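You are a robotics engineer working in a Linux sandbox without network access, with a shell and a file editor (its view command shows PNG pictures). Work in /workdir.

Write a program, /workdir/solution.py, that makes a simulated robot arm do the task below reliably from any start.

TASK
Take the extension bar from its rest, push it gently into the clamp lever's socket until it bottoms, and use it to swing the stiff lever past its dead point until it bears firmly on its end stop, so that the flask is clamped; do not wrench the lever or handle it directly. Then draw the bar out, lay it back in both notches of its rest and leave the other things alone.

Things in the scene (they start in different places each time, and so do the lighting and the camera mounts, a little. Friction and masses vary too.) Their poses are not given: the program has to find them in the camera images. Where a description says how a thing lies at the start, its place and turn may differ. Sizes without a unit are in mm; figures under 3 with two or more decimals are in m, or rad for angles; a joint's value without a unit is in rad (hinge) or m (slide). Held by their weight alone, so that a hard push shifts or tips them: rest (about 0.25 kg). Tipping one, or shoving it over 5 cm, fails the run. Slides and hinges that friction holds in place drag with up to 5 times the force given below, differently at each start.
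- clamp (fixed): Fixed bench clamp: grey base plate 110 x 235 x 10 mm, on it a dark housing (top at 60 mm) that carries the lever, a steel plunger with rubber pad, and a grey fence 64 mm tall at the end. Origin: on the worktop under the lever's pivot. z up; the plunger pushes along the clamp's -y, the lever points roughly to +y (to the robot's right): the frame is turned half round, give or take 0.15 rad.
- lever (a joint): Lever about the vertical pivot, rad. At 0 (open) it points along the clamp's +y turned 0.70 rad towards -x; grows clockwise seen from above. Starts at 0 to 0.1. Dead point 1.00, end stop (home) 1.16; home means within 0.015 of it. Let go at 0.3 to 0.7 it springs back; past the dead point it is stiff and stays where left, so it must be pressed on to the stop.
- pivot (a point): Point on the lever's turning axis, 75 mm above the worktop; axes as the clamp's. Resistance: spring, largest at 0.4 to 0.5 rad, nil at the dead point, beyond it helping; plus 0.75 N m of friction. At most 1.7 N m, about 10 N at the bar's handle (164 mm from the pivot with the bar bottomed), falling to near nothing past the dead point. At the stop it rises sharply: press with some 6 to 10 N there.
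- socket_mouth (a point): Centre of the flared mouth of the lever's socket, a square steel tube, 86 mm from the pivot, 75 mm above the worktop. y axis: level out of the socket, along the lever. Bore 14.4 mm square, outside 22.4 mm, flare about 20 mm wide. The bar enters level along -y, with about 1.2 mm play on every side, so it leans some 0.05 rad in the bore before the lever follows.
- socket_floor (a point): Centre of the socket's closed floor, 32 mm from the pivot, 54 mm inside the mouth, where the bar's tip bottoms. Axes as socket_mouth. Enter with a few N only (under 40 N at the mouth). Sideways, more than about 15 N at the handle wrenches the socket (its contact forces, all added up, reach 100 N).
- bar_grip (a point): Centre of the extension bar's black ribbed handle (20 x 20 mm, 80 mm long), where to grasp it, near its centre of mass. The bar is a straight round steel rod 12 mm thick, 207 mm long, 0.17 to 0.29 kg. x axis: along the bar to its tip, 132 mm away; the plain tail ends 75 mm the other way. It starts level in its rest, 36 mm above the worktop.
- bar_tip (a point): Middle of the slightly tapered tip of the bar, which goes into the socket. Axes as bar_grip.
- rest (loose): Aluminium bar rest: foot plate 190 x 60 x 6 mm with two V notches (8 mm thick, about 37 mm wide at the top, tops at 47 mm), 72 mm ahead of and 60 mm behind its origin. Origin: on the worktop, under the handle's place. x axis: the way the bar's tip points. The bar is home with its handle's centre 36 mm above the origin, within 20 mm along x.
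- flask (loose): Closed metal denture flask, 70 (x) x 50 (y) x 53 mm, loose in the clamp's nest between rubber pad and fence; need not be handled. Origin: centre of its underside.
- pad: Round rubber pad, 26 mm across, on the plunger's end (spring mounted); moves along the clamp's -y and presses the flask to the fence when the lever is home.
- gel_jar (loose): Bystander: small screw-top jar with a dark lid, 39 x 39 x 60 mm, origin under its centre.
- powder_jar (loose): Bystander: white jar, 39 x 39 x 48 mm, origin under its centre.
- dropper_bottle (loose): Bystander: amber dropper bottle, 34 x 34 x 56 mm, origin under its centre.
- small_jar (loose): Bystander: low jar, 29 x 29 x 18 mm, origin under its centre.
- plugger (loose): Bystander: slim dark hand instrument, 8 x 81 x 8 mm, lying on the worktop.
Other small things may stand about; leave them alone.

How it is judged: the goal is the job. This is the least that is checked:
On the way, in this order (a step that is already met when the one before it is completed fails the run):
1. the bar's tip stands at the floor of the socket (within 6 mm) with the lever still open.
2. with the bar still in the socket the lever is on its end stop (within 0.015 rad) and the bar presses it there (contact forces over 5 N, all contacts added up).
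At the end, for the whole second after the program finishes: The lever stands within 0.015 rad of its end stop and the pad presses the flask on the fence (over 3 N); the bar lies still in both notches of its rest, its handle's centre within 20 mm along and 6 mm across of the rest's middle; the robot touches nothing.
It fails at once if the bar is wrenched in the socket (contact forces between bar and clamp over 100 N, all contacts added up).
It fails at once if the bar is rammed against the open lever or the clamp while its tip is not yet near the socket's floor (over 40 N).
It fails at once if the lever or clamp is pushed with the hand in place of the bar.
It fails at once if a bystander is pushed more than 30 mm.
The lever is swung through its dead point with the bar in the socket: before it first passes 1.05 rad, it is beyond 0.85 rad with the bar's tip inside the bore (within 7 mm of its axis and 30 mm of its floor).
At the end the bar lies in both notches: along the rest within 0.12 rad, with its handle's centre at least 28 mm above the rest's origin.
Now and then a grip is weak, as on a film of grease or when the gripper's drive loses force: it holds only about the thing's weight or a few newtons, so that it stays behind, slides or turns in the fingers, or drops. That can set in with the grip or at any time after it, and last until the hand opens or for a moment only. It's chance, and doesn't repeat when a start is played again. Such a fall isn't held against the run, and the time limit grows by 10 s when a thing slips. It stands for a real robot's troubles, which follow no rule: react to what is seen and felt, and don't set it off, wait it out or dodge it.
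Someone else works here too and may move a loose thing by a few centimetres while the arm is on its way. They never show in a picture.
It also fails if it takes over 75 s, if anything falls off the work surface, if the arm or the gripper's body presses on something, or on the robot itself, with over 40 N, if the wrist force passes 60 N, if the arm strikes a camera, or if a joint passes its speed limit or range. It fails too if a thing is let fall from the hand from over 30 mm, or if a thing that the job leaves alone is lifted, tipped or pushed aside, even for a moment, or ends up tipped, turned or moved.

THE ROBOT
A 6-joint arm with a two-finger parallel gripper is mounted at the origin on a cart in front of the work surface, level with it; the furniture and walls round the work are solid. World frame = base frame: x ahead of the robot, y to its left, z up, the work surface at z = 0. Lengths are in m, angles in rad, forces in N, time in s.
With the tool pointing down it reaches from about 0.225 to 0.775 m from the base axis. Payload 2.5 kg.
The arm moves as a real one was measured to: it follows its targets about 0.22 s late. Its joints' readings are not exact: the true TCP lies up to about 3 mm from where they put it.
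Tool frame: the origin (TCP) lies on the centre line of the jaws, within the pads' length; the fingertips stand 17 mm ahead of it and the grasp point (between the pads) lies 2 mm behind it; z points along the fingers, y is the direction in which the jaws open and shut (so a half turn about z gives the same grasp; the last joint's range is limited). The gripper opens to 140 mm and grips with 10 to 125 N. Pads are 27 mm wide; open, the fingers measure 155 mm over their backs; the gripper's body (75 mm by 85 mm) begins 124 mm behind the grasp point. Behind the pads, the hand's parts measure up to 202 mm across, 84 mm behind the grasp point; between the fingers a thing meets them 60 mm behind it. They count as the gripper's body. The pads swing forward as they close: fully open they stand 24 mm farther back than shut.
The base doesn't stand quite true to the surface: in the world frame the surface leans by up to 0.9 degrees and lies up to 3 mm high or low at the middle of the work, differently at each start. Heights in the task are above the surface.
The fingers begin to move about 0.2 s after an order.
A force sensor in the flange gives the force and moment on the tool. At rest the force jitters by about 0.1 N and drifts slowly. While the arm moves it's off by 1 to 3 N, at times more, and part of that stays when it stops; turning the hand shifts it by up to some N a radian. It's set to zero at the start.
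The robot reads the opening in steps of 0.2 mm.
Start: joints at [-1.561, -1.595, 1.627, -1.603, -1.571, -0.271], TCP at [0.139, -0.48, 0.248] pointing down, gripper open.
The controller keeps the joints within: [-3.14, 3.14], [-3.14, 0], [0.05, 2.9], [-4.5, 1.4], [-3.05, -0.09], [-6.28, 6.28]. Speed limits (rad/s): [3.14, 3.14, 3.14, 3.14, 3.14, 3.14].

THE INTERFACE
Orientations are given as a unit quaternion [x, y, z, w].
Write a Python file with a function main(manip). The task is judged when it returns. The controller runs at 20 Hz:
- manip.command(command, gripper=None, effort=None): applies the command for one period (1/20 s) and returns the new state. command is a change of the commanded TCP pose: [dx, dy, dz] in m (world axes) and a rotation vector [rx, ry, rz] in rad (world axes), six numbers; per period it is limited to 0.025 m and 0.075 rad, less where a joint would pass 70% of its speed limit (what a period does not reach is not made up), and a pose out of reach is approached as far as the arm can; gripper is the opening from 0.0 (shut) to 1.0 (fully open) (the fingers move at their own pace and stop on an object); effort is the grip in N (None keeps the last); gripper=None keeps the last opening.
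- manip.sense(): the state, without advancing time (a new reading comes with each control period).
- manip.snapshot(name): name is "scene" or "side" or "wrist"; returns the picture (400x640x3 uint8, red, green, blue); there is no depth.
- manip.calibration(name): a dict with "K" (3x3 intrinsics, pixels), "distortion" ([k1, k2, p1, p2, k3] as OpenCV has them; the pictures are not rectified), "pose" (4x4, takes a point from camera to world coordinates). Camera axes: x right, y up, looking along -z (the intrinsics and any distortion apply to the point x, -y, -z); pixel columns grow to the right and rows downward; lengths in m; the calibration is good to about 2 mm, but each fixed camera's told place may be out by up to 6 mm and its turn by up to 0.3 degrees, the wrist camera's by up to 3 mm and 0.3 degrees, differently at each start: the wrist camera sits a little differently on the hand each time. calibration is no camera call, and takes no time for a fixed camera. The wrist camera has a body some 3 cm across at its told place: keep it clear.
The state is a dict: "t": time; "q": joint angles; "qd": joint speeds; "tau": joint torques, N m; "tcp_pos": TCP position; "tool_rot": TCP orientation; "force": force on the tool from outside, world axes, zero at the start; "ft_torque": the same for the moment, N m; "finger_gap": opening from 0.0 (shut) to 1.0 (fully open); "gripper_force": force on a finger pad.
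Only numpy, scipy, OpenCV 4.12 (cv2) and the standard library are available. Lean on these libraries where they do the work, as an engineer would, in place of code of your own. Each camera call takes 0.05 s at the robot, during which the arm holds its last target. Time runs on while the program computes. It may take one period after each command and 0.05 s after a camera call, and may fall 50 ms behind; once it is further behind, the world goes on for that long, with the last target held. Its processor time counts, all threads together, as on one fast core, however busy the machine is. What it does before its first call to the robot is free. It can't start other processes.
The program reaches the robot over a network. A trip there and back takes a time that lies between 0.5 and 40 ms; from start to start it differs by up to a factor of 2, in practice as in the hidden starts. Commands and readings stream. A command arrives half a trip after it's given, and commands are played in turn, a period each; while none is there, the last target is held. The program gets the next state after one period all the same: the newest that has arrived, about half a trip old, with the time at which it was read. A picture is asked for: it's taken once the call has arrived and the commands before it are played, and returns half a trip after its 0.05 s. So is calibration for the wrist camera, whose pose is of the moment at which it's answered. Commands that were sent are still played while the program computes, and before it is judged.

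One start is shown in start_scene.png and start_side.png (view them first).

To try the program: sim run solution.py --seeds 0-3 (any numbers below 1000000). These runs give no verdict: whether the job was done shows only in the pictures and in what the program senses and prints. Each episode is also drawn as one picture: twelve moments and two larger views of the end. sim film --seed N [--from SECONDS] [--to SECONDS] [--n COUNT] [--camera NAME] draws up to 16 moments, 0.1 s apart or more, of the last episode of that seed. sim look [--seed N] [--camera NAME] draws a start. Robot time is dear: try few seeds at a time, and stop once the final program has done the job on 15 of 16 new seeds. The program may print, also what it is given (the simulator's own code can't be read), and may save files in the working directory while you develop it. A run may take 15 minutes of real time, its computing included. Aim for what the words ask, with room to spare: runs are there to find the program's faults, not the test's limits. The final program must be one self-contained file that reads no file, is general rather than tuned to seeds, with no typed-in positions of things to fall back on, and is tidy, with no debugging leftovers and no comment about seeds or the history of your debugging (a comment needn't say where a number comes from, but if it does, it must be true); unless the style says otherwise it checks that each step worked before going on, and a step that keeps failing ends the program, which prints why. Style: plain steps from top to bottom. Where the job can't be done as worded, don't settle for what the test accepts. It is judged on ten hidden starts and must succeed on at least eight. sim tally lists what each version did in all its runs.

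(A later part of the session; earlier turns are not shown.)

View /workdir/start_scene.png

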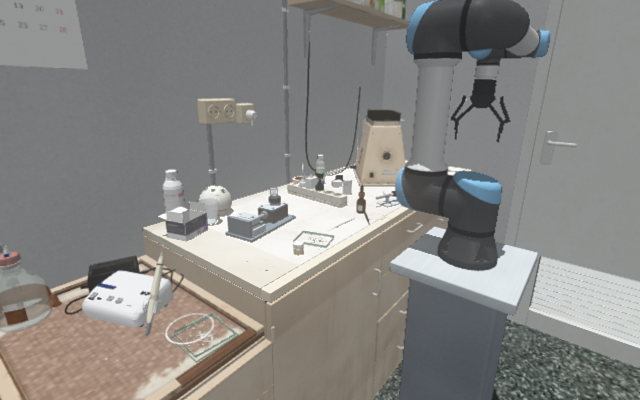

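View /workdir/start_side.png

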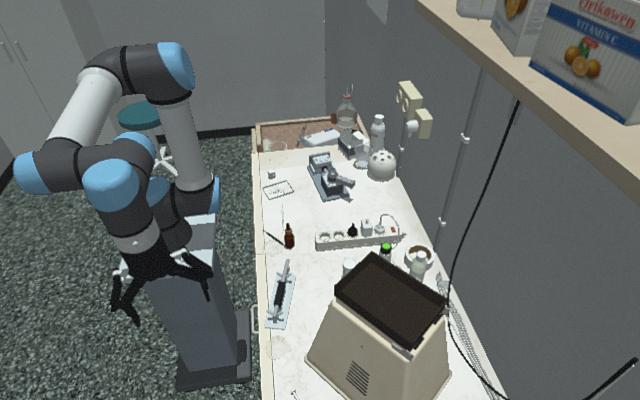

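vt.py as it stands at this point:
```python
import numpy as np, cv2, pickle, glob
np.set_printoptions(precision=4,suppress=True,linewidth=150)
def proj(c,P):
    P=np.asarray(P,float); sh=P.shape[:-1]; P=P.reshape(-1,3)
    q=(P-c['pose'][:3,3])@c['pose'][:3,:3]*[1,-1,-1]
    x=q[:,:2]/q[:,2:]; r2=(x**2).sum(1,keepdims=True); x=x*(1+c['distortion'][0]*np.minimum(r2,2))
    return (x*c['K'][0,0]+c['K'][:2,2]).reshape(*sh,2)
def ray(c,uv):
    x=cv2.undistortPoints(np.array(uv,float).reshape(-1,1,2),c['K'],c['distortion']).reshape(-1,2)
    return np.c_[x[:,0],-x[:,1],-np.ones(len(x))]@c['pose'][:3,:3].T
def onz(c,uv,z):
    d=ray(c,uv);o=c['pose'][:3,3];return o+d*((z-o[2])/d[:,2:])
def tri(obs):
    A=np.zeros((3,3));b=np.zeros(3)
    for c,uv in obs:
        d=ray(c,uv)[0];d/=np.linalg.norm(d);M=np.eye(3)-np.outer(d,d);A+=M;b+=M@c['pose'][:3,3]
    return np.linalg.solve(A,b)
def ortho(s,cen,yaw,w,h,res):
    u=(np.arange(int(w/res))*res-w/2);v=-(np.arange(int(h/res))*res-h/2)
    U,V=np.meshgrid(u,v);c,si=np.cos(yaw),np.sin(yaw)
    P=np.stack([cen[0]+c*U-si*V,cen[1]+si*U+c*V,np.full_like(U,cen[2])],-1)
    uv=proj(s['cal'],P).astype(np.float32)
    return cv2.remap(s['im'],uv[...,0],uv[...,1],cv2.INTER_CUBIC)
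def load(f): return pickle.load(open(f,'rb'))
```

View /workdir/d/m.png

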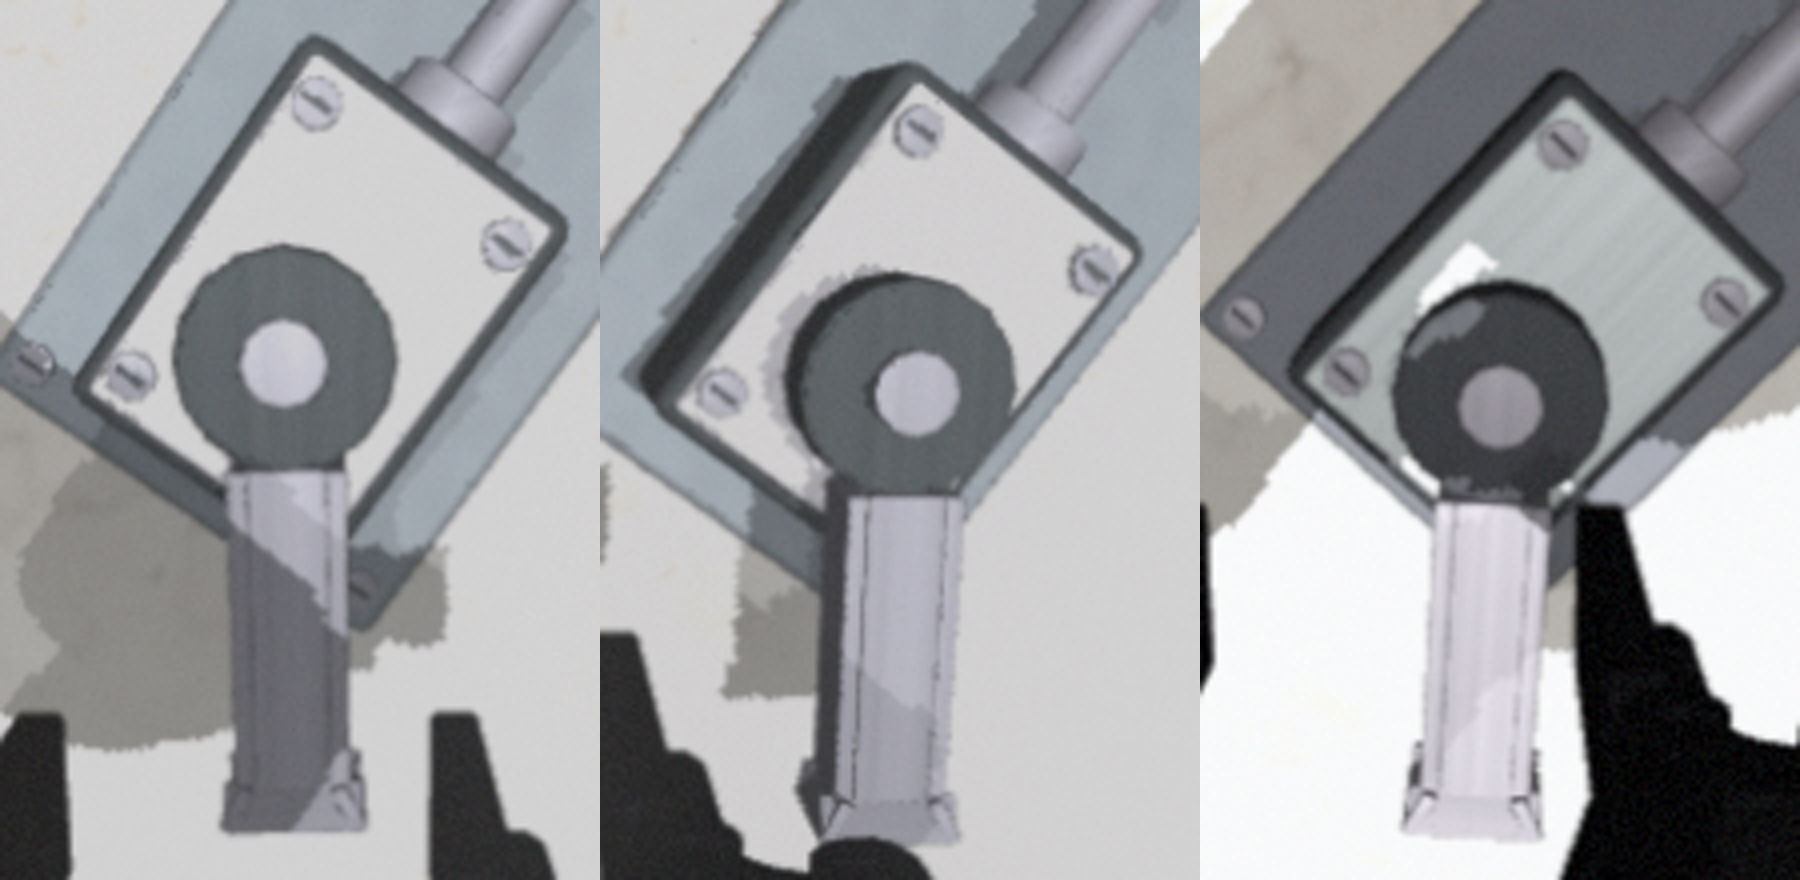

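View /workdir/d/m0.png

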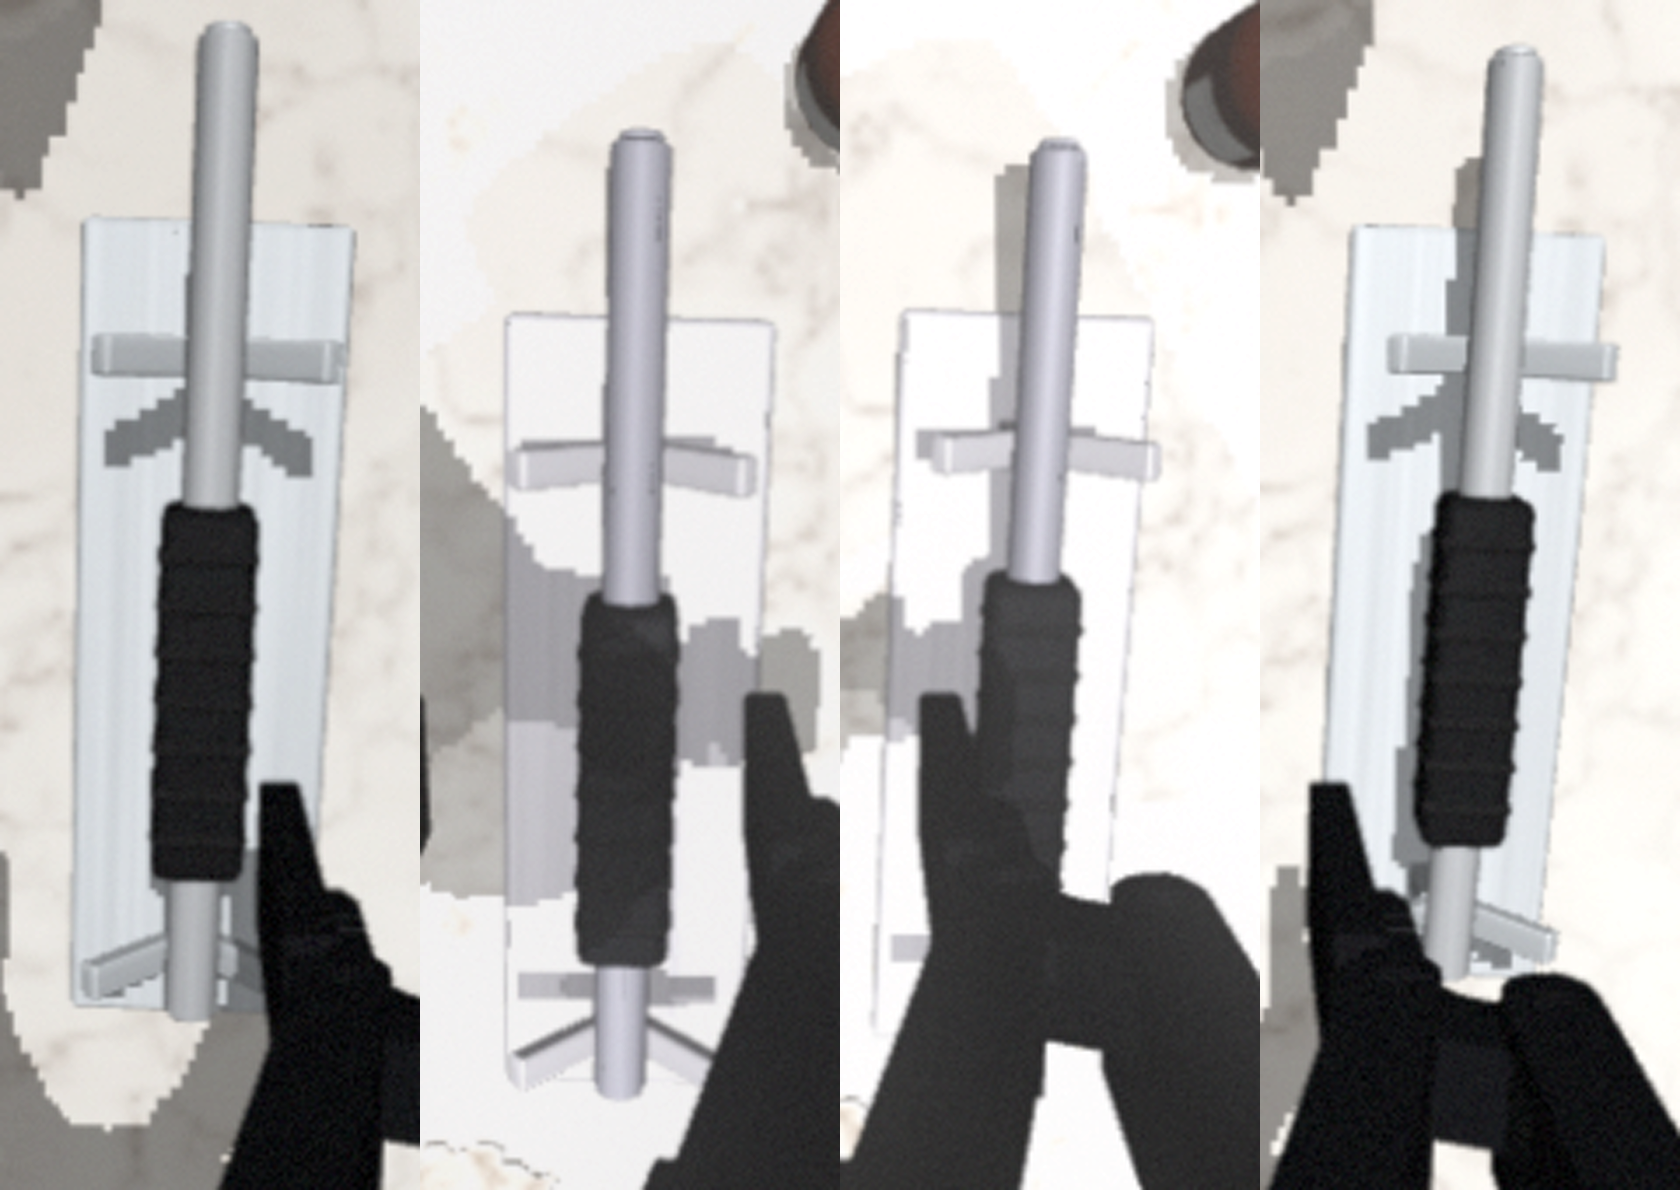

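```bash
cd /workdir; python3 -c "
from vt import *
F=sorted(glob.glob('d/p1_*.pkl'))
S=load(F[2])
def T(a,b):
    return tri([(S[9]['cal'],(235+a[0]/4-.375,40+a[1]/4-.375)),(S[10]['cal'],(345+(b[0]-600)/4-.375,60+b[1]/4-.375))])
pts=dict(pin=((284,364),(917,393)),s1=((317,103),(918,131)),s2=((506,245),(1094,270)),s3=((131,376),(722,392)),c1=((317,53),(920,81)),c2=((553,232),(1131,258)),c3=((89,389),(677,405)),t1=((229,473),(850,496)),t2=((346,471),(963,495)),m2=((367,829),(960,841)),hubtop=((285,358),(910,388)))
P={k:T(*v) for k,v in pts.items()}
ey=P['c3']-P['c1'];ey[2]=0;ey/=np.linalg.norm(ey);ex=np.array([ey[1],-ey[0],0])
for k,p in P.items(): d=p-P['pin'];print(k,p,d@ex,d@ey,np.hypot(*d[:2]))
yaw=np.arctan2(ex[1],ex[0]);print(yaw)
def grid(im,res,w,h):
    im=cv2.convertScaleAbs(im[:,:,::-1],alpha=1.4).copy()
    for x in np.arange(-.2,.2,.01):
        u=int(round((x+w/2)/res));v=int(round((h/2-x)/res))
        cv2.line(im,(u,0),(u,12),(0,0,255));cv2.line(im,(0,v),(12,v),(0,0,255))
    return im
o=[grid(ortho(S[7],[*P['pin'][:2],z],yaw,.16,.4,.0004),.0004,.16,.4) for z in (.01,)]
o+=[grid(ortho(S[9],[*P['pin'][:2],z],yaw,.16,.2,.0002),.0002,.16,.2) for z in (P['c1'][2],)]
d=(P['t1']+P['t2'])/2-P['pin'];ly=np.arctan2(d[1],d[0])-np.pi/2
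o+=[grid(ortho(S[9],[*P['pin'][:2],z],ly,.1,.2,.0002),.0002,.1,.2) for z in (P['t1'][2],)]
cv2.imwrite('d/m.png',np.hstack(o))
# rest
S0=load(F[0])
def T(a,b):
    return tri([(S0[4]['cal'],(270+a[0]/3.5-.36,a[1]/3.5-.36)),(S0[5]['cal'],(330+(b[0]-1260)/3.5-.36,b[1]/3.5-.36))])
pts=dict(tip=((228,22),(1517,45)),hf=((210,505),(1486,495)),hb=((196,880),(1461,846)),p1=((84,217),(1353,225)),p2=((355,229),(1605,236)),n1=((106,334),(1407,335)),n2=((332,341),(1610,343)),n1b=((106,374),(1405,372)),tail=((188,1021),(1445,981)))
P={k:T(*v) for k,v in pts.items()}
c=(P['hf']+P['hb'])/2;ex=P['tip']-P['tail'];ex[2]=0;ex/=np.linalg.norm(ex);ey=np.array([-ex[1],ex[0],0])
for k,p in P.items(): d=p-c;print(k,p,d@ex,d@ey)
yaw=np.arctan2(ex[1],ex[0])
cv2.imwrite('d/m0.png',np.vstack([grid(ortho(S0[i],[*c[:2],z],yaw,.3,.08,.0002),.0002,.3,.08) for i,z in ((3,.006),(4,.036),(4,.047))]))
"
```

View /workdir/d/m.png

View /workdir/d/m0.png

```text
pin [0.5634 0.1702 0.0894] 0.0 0.0 0.0
s1 [0.5369 0.2104 0.0586] 0.023483815980780205 -0.04204775670485245 0.048161223582147625
s2 [0.5825 0.2136 0.0603] -0.02224410860704876 -0.04183534286215528 0.04738139170725431
s3 [0.5417 0.1463 0.0595] 0.023435935876175807 0.022290772987913696 0.03234380390107087
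c1 [0.5308 0.2178 0.0578] 0.028999116767616715 -0.049814025129831296 0.05764014115993587
c2 [0.5886 0.2218 0.0544] -0.02888645844817292 -0.04953691133399002 0.05734398892813099
c3 [0.5367 0.1384 0.0577] 0.02899911676761672 0.02978236046012057 0.04156847083882714
t1 [0.5683 0.1479 0.0857] -0.003239844081945426 0.022676465225196764 0.02290673841438093
t2 [0.5848 0.162  0.0856] -0.020725845538357344 0.009768460938412675 0.022912518464480097
m2 [0.6326 0.111  0.0889] -0.06468968924622186 0.06420192446931382 0.09114078670022675
hubtop [0.563  0.1706 0.0847] 0.0003462569501340994 -0.0003579377071331843 0.0004980093148766692
-3.0679146528436494
tip [ 0.4046 -0.1548  0.0346] 0.13291749871598346 0.0003055655884934885
hf [ 0.4014 -0.2475  0.035 ] 0.04016743157663923 8.696060544007728e-05
hb [ 0.3986 -0.3278  0.0385] -0.04016743157663926 -8.696060544007831e-05
p1 [ 0.3741 -0.1878  0.0008] 0.09879094546975184 0.029544325329809423
p2 [ 0.4338 -0.19    0.0006] 0.09882302840500971 -0.030161079073387376
n1 [ 0.3815 -0.2137  0.0486] 0.07320102418818118 0.02125761129032063
n2 [ 0.4247 -0.2149  0.0431] 0.07360368469160182 -0.02198756996563477
n1b [ 0.3813 -0.2211  0.048 ] 0.06579748108047205 0.02112053556637845
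tail [ 0.3968 -0.3636  0.0352] -0.07597845334137525 0.00030556558849348793
```

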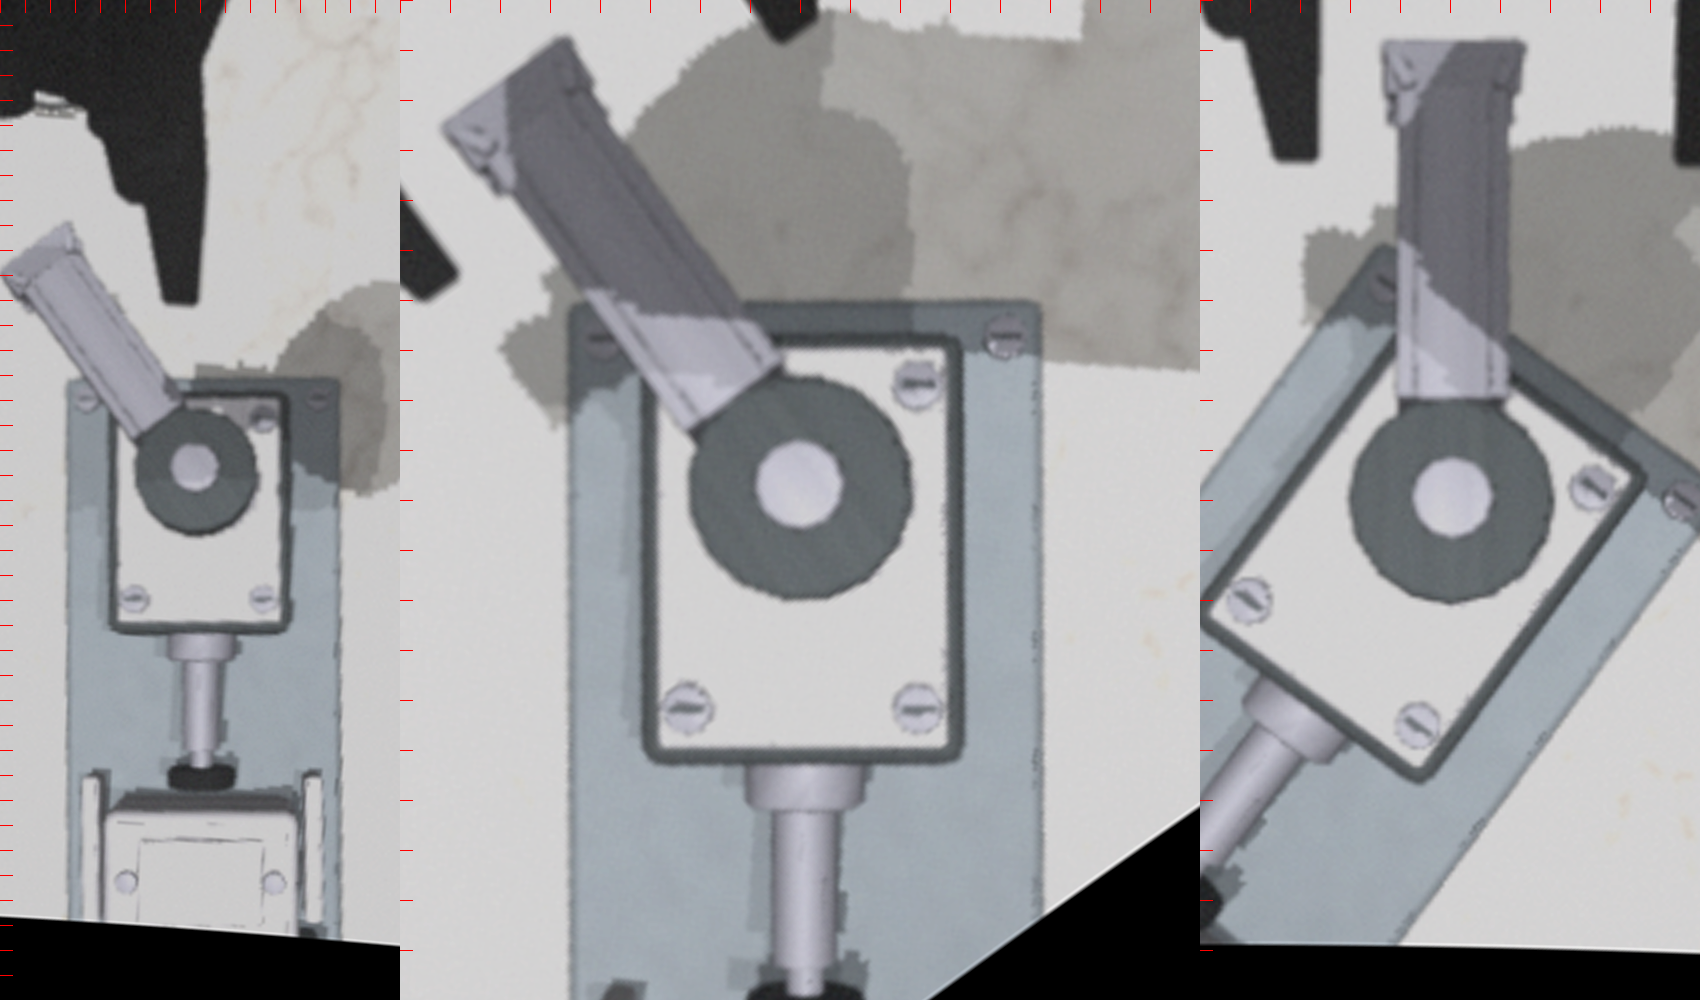

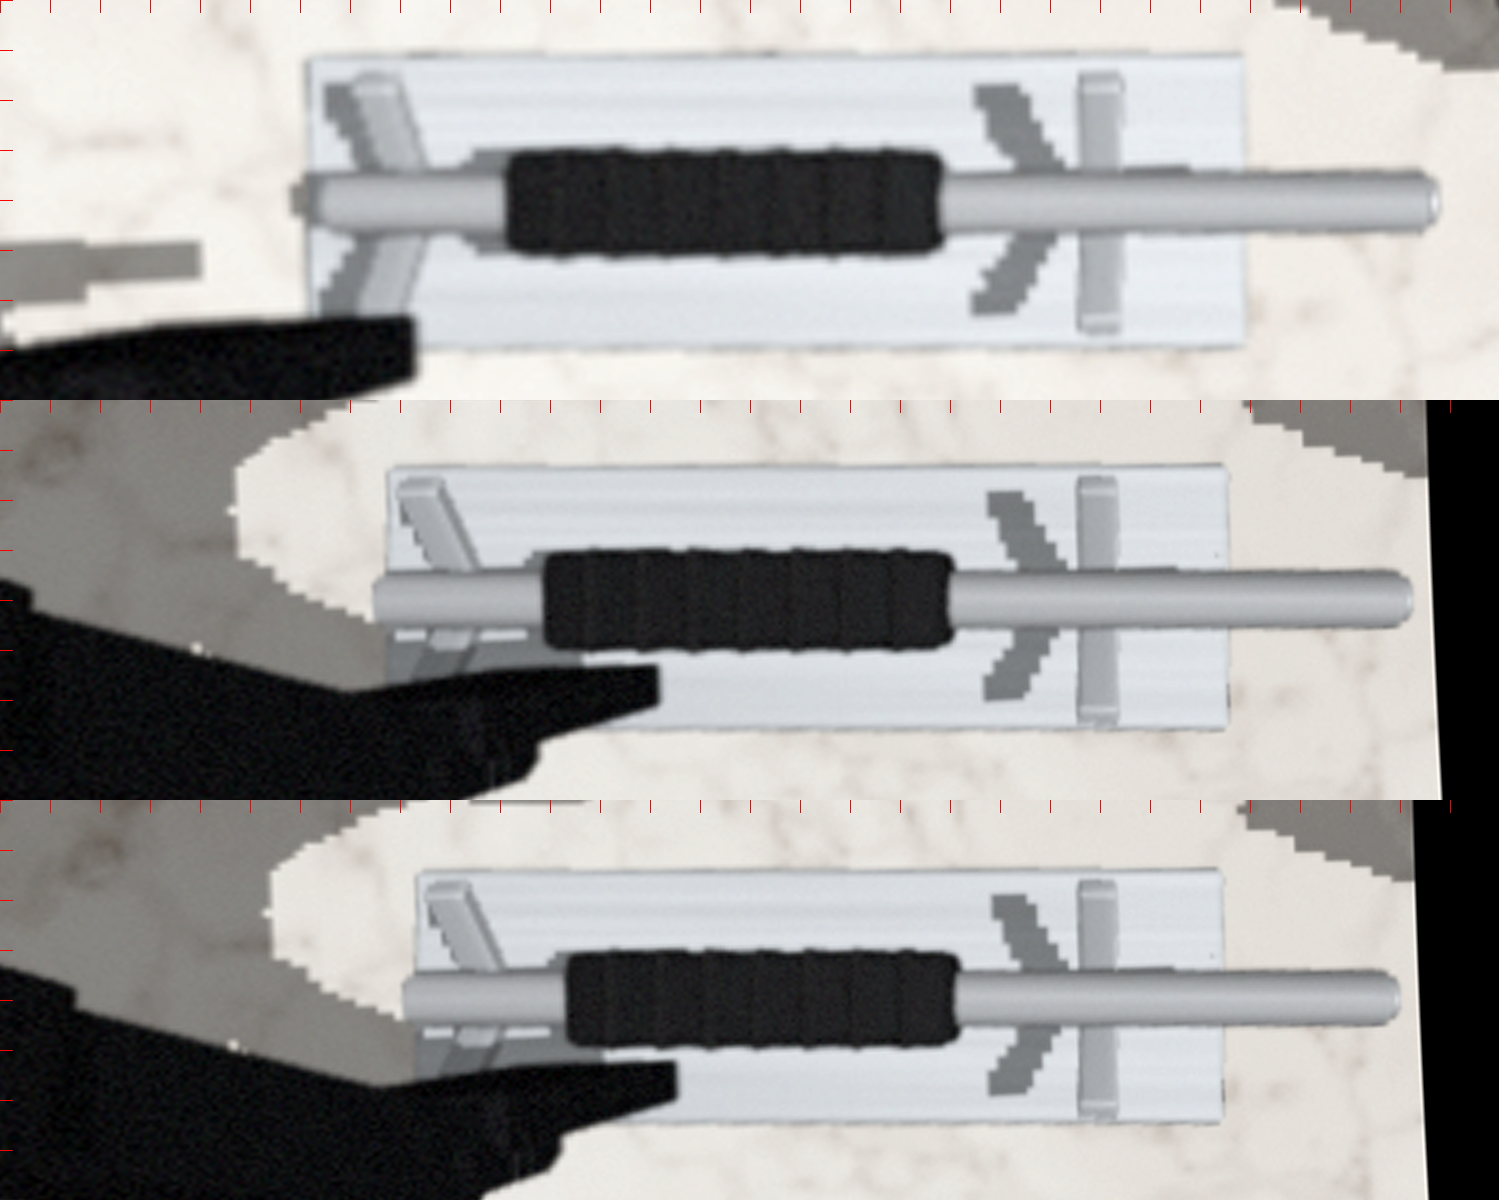

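```bash
cd /workdir; cat > vision.py <<'E'
import itertools

import cv2
import numpy as np
from scipy.optimize import least_squares
from scipy.spatial.transform import Rotation

MM = 0.001


# ---------------------------------------------------------------- frames

def frame(x=0.0, y=0.0, z=0.0, yaw=0.0, pitch=0.0, roll=0.0):
    """4x4 pose. A positive pitch dips the x axis."""
    pose = np.eye(4)
    pose[:3, :3] = Rotation.from_euler("ZYX", [yaw, pitch, roll]).as_matrix()
    pose[:3, 3] = x, y, z
    return pose


def coords(pose):
    """The inverse of frame(): x, y, z, yaw, pitch, roll."""
    return np.r_[pose[:3, 3], Rotation.from_matrix(pose[:3, :3]).as_euler("ZYX")]


def apply(pose, points):
    return np.asarray(points) @ pose[:3, :3].T + pose[:3, 3]


def heading(pose):
    return np.arctan2(pose[1, 0], pose[0, 0])


def wrap(angle):
    return (angle + np.pi) % (2 * np.pi) - np.pi


inv = np.linalg.inv


# ---------------------------------------------------------------- edge models
# A model maps the camera's place in the thing's own frame to rows of edge samples:
# point (3), direction (3), and the side that is brighter (+1 left, -1 right, 0 either).

def line(start, end, brighter=0, spacing=3.0):
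    """Edge samples along a segment given in mm."""
    start, end = np.array(start, float), np.array(end, float)
    length = np.linalg.norm(end - start)
    count = max(1, round(length / spacing))
    points = start + np.outer((np.arange(count) + 0.5) / count, end - start)
    return np.c_[points * MM, np.tile((end - start) / length, (count, 1)), np.full(count, brighter)]


def arc(radius, z, first, last, brighter, count):
    """Edge samples anticlockwise along a level arc about the origin, in mm."""
    a = np.linspace(first, last, count, endpoint=False)
    c, s, zero = np.cos(a), np.sin(a), np.zeros(count)
    return np.c_[radius * MM * c, radius * MM * s, zero + z * MM, -s, c, zero, zero + brighter]


def housing_edges(eye):
    """The clamp's light cover inside its dark rim, and the light pin in the dark hub."""
    return np.vstack([
        line((29, -47, 60), (29, 27, 60), 1), line((-29, -5, 60), (-29, -47, 60), 1),
        line((-26, -50, 60), (26, -50, 60), 1), line((26, 30, 60), (8, 30, 60), 1),
        arc(8, 90.5, 0, 2 * np.pi, 1, 20)])


def lever_edges(eye):
    """Hub and socket tube. Origin under the pivot, x out along the lever."""
    parts = [arc(8, 90.5, 0, 2 * np.pi, 1, 20), line((20, 9, 86.2), (20, -9, 86.2), 1, 2),
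             line((89.6, -11, 88.7), (89.6, 11, 88.7), 0, 1.5),
             line((22, 11.2, 86.2), (72, 11.2, 86.2), 0, 2),
             line((22, -11.2, 86.2), (72, -11.2, 86.2), 0, 2)]
    rim = arc(20, 86, 0.8, 2 * np.pi - 0.7, -1, 36)
    # Where the hub's dark side shows, the top rim has no contrast.
    facing = rim[:, :2] @ eye[:2] / (20 * MM) - 20 * MM
    return np.vstack(parts + [rim[facing < 0]])


def rest_edges(eye):
    """The foot plate's outline and the arms of the two notches."""
    parts = [line((-86, -30, 5), (98, -30, 5), 0, 5), line((-86, 30, 5), (98, 30, 5), 0, 5),
             line((101, -28, 5), (101, 28, 5)), line((-89, -28, 5), (-89, 28, 5))]
    for x, side, face in itertools.product((72, -60), (-1, 1), (-4, 4)):
        parts.append(line((x + face, 7 * side, 34.5), (x + face, 19 * side, 46.5), 0, 3.5))
    return np.vstack(parts)


def bar_edges(eye):
    """The outline of the rod and of the black handle as seen from the eye."""
    _, ey, ez = eye / np.hypot(*eye[1:])
    left, top = np.array([0, ez, -ey]), np.array([0, ey, ez])
    half = 3.2 + 7 * (abs(ey) + abs(ez))

    def at(x, across, up=0.0):
        return np.array([x, 0, 0]) + across * left + up * top

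    parts = []
    for side in (1, -1):
        parts += [line(at(-36, side * half), at(36, side * half), side),
                  line(at(44, side * 6), at(127, side * 6), 0, 4),
                  line(at(-73, side * 6), at(-45, side * 6), 0, 4)]
        up = 5.6 if side * eye[0] > 40 * MM else half - 1
        parts.append(line(at(side * 40, 3.5, up), at(side * 40, -3.5, up), side, 0.9))
    up = 4 if eye[0] < 132 * MM else -4
    parts.append(line(at(132, 2.5, up), at(132, -2.5, up), 0, 0.9))
    return np.vstack(parts)


# ---------------------------------------------------------------- pictures

class View:
    """A calibrated picture, with the parts hidden by the hand blanked out."""

    def __init__(self, image, calibration):
        self.image = cv2.GaussianBlur(image.astype(np.float32), (0, 0), 0.6)
        self.K = np.array(calibration["K"], float)
        self.distortion = np.array(calibration["distortion"], float)
        pose = np.array(calibration["pose"])
        self.eye = pose[:3, 3]
        self.from_world = np.diag([1.0, -1, -1, 1]) @ inv(pose)
        self.clear = np.zeros(image.shape[:2], np.uint8)
        self.clear[2:-2, 2:-2] = 1

    def project(self, points):
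        local = apply(self.from_world, points)
        local[:, 2] = np.maximum(local[:, 2], 0.6 * np.linalg.norm(local[:, :2], axis=1))
        return cv2.projectPoints(local, np.zeros(3), np.zeros(3), self.K, self.distortion)[0][:, 0]

    def hide(self, pose, *extents):
        """Blank out a box, given by its x, y and z ranges in mm in the frame of pose."""
        corners = self.project(apply(pose, MM * np.array(list(itertools.product(*extents)))))
        cv2.fillConvexPoly(self.clear, cv2.convexHull(corners.round().astype(np.int32)), 0)

    def plan(self, corner, z, size, pitch):
        """The picture redrawn on a level grid at height z (columns x, rows y), and its clear part."""
        grid = np.array([[pitch, 0, corner[0]], [0, pitch, corner[1]], [0, 0, z], [0, 0, 1]])
        maps = cv2.initUndistortRectifyMap(self.K, self.distortion, inv(self.from_world[:3] @ grid),
                                           np.eye(3), (size, size), cv2.CV_32FC1)
        return (cv2.remap(self.image, *maps, cv2.INTER_LINEAR, borderMode=cv2.BORDER_REPLICATE),
                cv2.remap(self.clear, *maps, cv2.INTER_NEAREST))

    def match(self, model, pose, reach):
        """Look up to reach pixels across each model edge for the picture's edge.

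        Returns the clear samples, their image normals, and the offset and pixel of each one's
        edge (NaN where there is none).
        """
        edges = model(apply(inv(pose), self.eye))
        pixels = self.project(apply(pose, edges[:, :3]))
        along = self.project(apply(pose, edges[:, :3] + MM * edges[:, 3:6])) - pixels
        along /= np.linalg.norm(along, axis=1, keepdims=True) + 1e-9
        normals = np.c_[along[:, 1], -along[:, 0]]
        steps = np.arange(-reach - 1.5, reach + 1.6, 0.5)
        track = (pixels[:, None] + steps[:, None] * normals[:, None]).astype(np.float32)
        clear = cv2.remap(self.clear, track, None, cv2.INTER_NEAREST)[:, len(steps) // 2] > 0
        profile = sum(cv2.remap(self.image, track + np.float32(k * along[:, None]), None,
                                cv2.INTER_LINEAR, borderMode=cv2.BORDER_REPLICATE)
                      for k in (-1, 0, 1)) / 3
        slope = profile[:, 4:] - profile[:, :-4]
        strength = np.where(edges[:, 6:] == 0, np.sqrt((slope ** 2).mean(2)),
                            edges[:, 6:] * slope.mean(2))
        before, peak, after = strength[:, :-2], strength[:, 1:-1], strength[:, 2:]
        offsets = steps[3:-3] + 0.25 * (before - after) / np.minimum(before - 2 * peak + after, -1e-6)
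        merit = np.sqrt(np.clip(peak, 0, 60)) * np.exp(-0.5 * (steps[3:-3] / reach) ** 2)
        merit *= (peak >= before) & (peak >= after) & (peak > 4.5)
        best = merit.argmax(1)
        offset = np.where(merit.max(1) > 0, offsets[np.arange(len(best)), best], np.nan)
        return (edges[clear, :3], normals[clear], offset[clear],
                (pixels + offset[:, None] * normals)[clear])


def support(views, model, pose, tolerance=1.2):
    """The share of the model's edges that the pictures bear out; a barely seen model scores low."""
    offsets = np.concatenate([view.match(model, pose, 2)[2] for view in views])
    return np.sum(np.abs(offsets) < tolerance) / max(len(offsets), 50 * len(views))


def fit(views, model, guess, spread, reaches=(5, 3, 2)):
    """Pull a pose onto the pictures' edges. Returns the pose and its support.

    spread says how far off the guess may be in its own x, y, z, yaw, pitch and roll (0: exact).
    """
    spread = np.array(spread, float)
    free = spread > 0
    shift = np.zeros(free.sum())

    def posed(values):
        change = np.zeros(6)
        change[free] = values * spread[free]
        return guess @ frame(*change)

    def misfit(values, matches):
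        pose = posed(values)
        return np.concatenate([0.5 * values] + [
            np.sum((view.project(apply(pose, points)) - pixels) * normals, axis=1)
            for view, points, normals, pixels in matches])

    for reach in reaches:
        matches = []
        for view in views:
            points, normals, offsets, pixels = view.match(model, posed(shift), reach)
            found = np.isfinite(offsets)
            if found.any():
                matches.append((view, points[found], normals[found], pixels[found]))
        shift = least_squares(misfit, shift, args=(matches,), loss="cauchy", f_scale=0.25 * reach,
                              x_scale="jac", max_nfev=6).x
    return posed(shift), support(views, model, posed(shift))


def search(view, model, centre, radius, yaws, count=4):
    """Slide and turn a level model over a square about centre. Returns the likeliest poses."""
    pitch, bins = 1.5 * MM, 16
    edges = model(np.array([0.0, 0.0, 0.4]))
    margin = int(np.linalg.norm(edges[:, :2], axis=1).max() / pitch) + 2
    span = 2 * int(radius / pitch) + 1
    corner = np.asarray(centre[:2]) - (span // 2 + margin) * pitch
    levels = np.round(edges[:, 2] / 0.006) * 0.006
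    if np.ptp(levels) < 0.02:
        levels[:] = np.median(levels)
    response = {}
    for level in set(levels):
        image, clear = view.plan(corner, centre[2] + level, span + 2 * margin, pitch)
        grey = np.log(image.mean(2) + 25)
        gx, gy = cv2.Sobel(grey, cv2.CV_32F, 1, 0) / 8, cv2.Sobel(grey, cv2.CV_32F, 0, 1) / 8
        size, angle = cv2.cartToPolar(gx, gy)
        size = clear * size / (size + 0.015)
        for k in range(bins):
            aligned = np.maximum(np.cos(angle - np.float32(2 * np.pi * k / bins)), 0) ** 6
            response[level, k, True] = cv2.dilate(size * aligned, np.ones((3, 3), np.uint8))
        for k in range(bins):
            response[level, k, False] = np.maximum(response[level, k, True],
                                                   response[level, (k + bins // 2) % bins, True])
    found = []
    for yaw in yaws:
        cells = np.round(apply(frame(yaw=yaw), edges[:, :3])[:, :2] / pitch).astype(int) + margin
        normal = yaw + np.arctan2(edges[:, 4], edges[:, 3]) + np.where(edges[:, 6] < 0, -1, 1) * np.pi / 2
        votes = np.zeros((span, span), np.float32)
        for (u, v), level, k, signed in zip(cells, levels, np.round(normal * bins / (2 * np.pi)) % bins,
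                                            edges[:, 6] != 0):
            votes += response[level, k, signed][v:v + span, u:u + span]
        _, score, _, cell = cv2.minMaxLoc(cv2.blur(votes, (3, 3)))
        found.append((score, frame(*(corner + (np.array(cell) + margin) * pitch), centre[2], yaw)))
    poses = []
    for _, pose in sorted(found, key=lambda item: -item[0]):
        if all(np.abs(apply(pose, edges[:, :3]) - apply(other, edges[:, :3])).max() > 0.012
               for other in poses):
            poses.append(pose)
        if len(poses) == count:
            break
    return poses


def find(view, model, centre, radius, yaws):
    """The best supported pose of a level thing near centre, and its support."""
    return max((fit([view], model, pose, (0.005, 0.005, 0.003, 0.05, 0, 0))
                for pose in search(view, model, centre, radius, yaws)), key=lambda item: item[1])
E
cat > dbg.py <<'E'
from vision import *
import pickle,glob,time
np.set_printoptions(precision=4,suppress=True,linewidth=170)
def hand_of(st):
    T=np.eye(4);T[:3,:3]=Rotation.from_quat(st['tool_rot']).as_matrix()@np.diag([1,-1,-1]);T[:3,3]=st['tcp_pos'];return T
def mk(s):
    v=View(s['im'],s['cal']);v.raw=s['im'];H=hand_of(s['st']);g=s['st']['finger_gap']*70
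    for k in (1,-1):
        v.hide(H,(-18,18),(k*(g-4),k*(g+14)),(-20,25))
        v.hide(H,(-24,24),(k*(g-4),k*(g+45)),(25,60))
        v.hide(H,(-24,24),(k*10,k*(g+45)),(60,110))
    return v
def draw(v,items,k=2):
    im=cv2.resize(v.raw[:,:,::-1],None,fx=k,fy=k,interpolation=cv2.INTER_CUBIC)
    m=cv2.resize(v.clear,None,fx=k,fy=k)==0; im[m]=im[m]//2+np.uint8([50,0,0])
    for model,pose in items:
        pts,n,off,_=v.match(model,pose,2)
        if len(pts):
          for p,o in zip(v.project(apply(pose,pts)),off):
            cv2.circle(im,tuple(int(x) for x in np.round((p+.5)*k-.5)),1,(0,255,0) if abs(o)<1.2 else (0,0,255),-1)
    return im
E
cat > t1.py <<'E'
from dbg import *
out=[]
for f in sorted(glob.glob('d/p1_*.pkl')):
    S=pickle.load(open(f,'rb'));V=[mk(s) for s in S[:12]]
    t=time.process_time()
    b,sc=find(V[3],bar_edges,(.4,-.3,.036),.16,np.arange(0,6.28,.06));print('bar',coords(b),sc,time.process_time()-t);t=time.process_time()
    b,sc=fit(V[3:6],bar_edges,b,(.005,.005,.01,.05,.02,0));print('bar',coords(b),sc,time.process_time()-t);t=time.process_time()
    r,sc=find(V[3],rest_edges,(*b[:2,3],0),.07,heading(b)+np.arange(-.5,.5,.04));print('rest',coords(r),sc,time.process_time()-t);t=time.process_time()
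    r,sc=fit(V[3:6],rest_edges,r,(.005,.005,.01,.05,.01,.01));print('rest',coords(inv(b)@r),sc,time.process_time()-t);t=time.process_time()
    c,sc=find(V[7],housing_edges,(.55,.15,0),.18,np.pi+np.arange(-.8,.8,.06));print('clamp',coords(c),sc,time.process_time()-t);t=time.process_time()
    c,sc=fit(V[7:12],housing_edges,c,(.005,.005,.01,.05,0,0));print('clamp',coords(c),sc,time.process_time()-t);t=time.process_time()
    l=max((fit(V[7:12],lever_edges,c@frame(yaw=np.pi/2+.7-a),(.002,.002,.003,.05,0,0)) for a in (0,.05,.1)),key=lambda x:x[1]);print('lever',coords(inv(c)@l[0]),np.pi/2+.7-heading(inv(c)@l[0]),l[1],time.process_time()-t)
    l=l[0]
    out.append(np.hstack([draw(V[4],[(bar_edges,b),(rest_edges,r)])[:700,450:850],draw(V[7],[(housing_edges,c),(lever_edges,l)])[:700,500:1000],draw(V[9],[(housing_edges,c),(lever_edges,l)])[:700,400:900],draw(V[10],[(housing_edges,c),(lever_edges,l)])[:700,550:1050]]))
cv2.imwrite('d/m.png',np.vstack(out))
E
python3 t1.py
```

View /workdir/d/m.png

```text
bar [ 0.4001 -0.2873  0.0299  1.5352  0.      0.    ] 0.9047619047619048 0.5628913100000001
bar [ 0.4001 -0.2875  0.0318  1.5364 -0.0207 -0.    ] 0.9339622641509434 0.05903913699999985
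rest [ 0.4005 -0.2899 -0.0029  1.5204  0.      0.    ] 0.8721804511278195 0.23992978999999992
rest [-0.0036 -0.0004 -0.0354 -0.0138  0.026  -0.0068] 0.88 0.06779275400000007
clamp [ 0.4349  0.1737  0.013  -2.8147  0.      0.    ] 0.5853658536585366 0.2649512569999999
clamp [ 0.4353  0.1739  0.0133 -2.8055  0.      0.    ] 0.24820143884892087 0.0687233169999999
lever [-0.0001 -0.0002  0.0023  2.2163  0.      0.    ] 0.05449863157042767 0.12989690721649486 0.21853744600000002
bar [ 0.2598 -0.2105  0.0314  3.118   0.      0.    ] 0.5634920634920635 0.4696956270000001
bar [ 0.2592 -0.2105  0.0328  3.1246 -0.0093  0.    ] 0.4222222222222222 0.061322609999999944
rest [ 0.2052 -0.2072 -0.0022  3.1176  0.      0.    ] 0.6381578947368421 0.28572906799999975
rest [ 0.0548 -0.0023 -0.0381 -0.0068 -0.0087  0.0087] 0.5490196078431373 0.08446999899999996
clamp [ 0.6038  0.1449 -0.0005  3.0809  0.      0.    ] 1.0 0.2713642089999997
clamp [ 0.6032  0.1447 -0.002   3.0771  0.      0.    ] 0.9156976744186046 0.0911751660000002
lever [-0.0003  0.0007  0.0015  2.2544  0.      0.    ] 0.0163835511521242 0.656 0.21621955600000042
bar [ 0.3854 -0.3204  0.0379  1.5407  0.      0.    ] 0.9914529914529915 0.4559892020000005
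bar [ 0.3855 -0.3204  0.0383  1.5393 -0.0148  0.    ] 0.9895104895104895 0.055446078999999315
rest [ 0.3865 -0.3243  0.0015  1.5429  0.      0.    ] 0.8070175438596491 0.2264909889999993
rest [-0.0044 -0.0009 -0.0387  0.0004 -0.009  -0.005 ] 0.8026315789473685 0.0704165699999999
clamp [ 0.5628  0.1704 -0.003  -3.0633  0.      0.    ] 1.0 0.25832044499999984
clamp [ 0.5632  0.17   -0.0035 -3.0645  0.      0.    ] 0.9573934837092731 0.07312675599999974
lever [-0.0002 -0.0003  0.0043  2.1941  0.      0.    ] 0.07667815131318179 0.8796791443850267 0.24318206799999942
```

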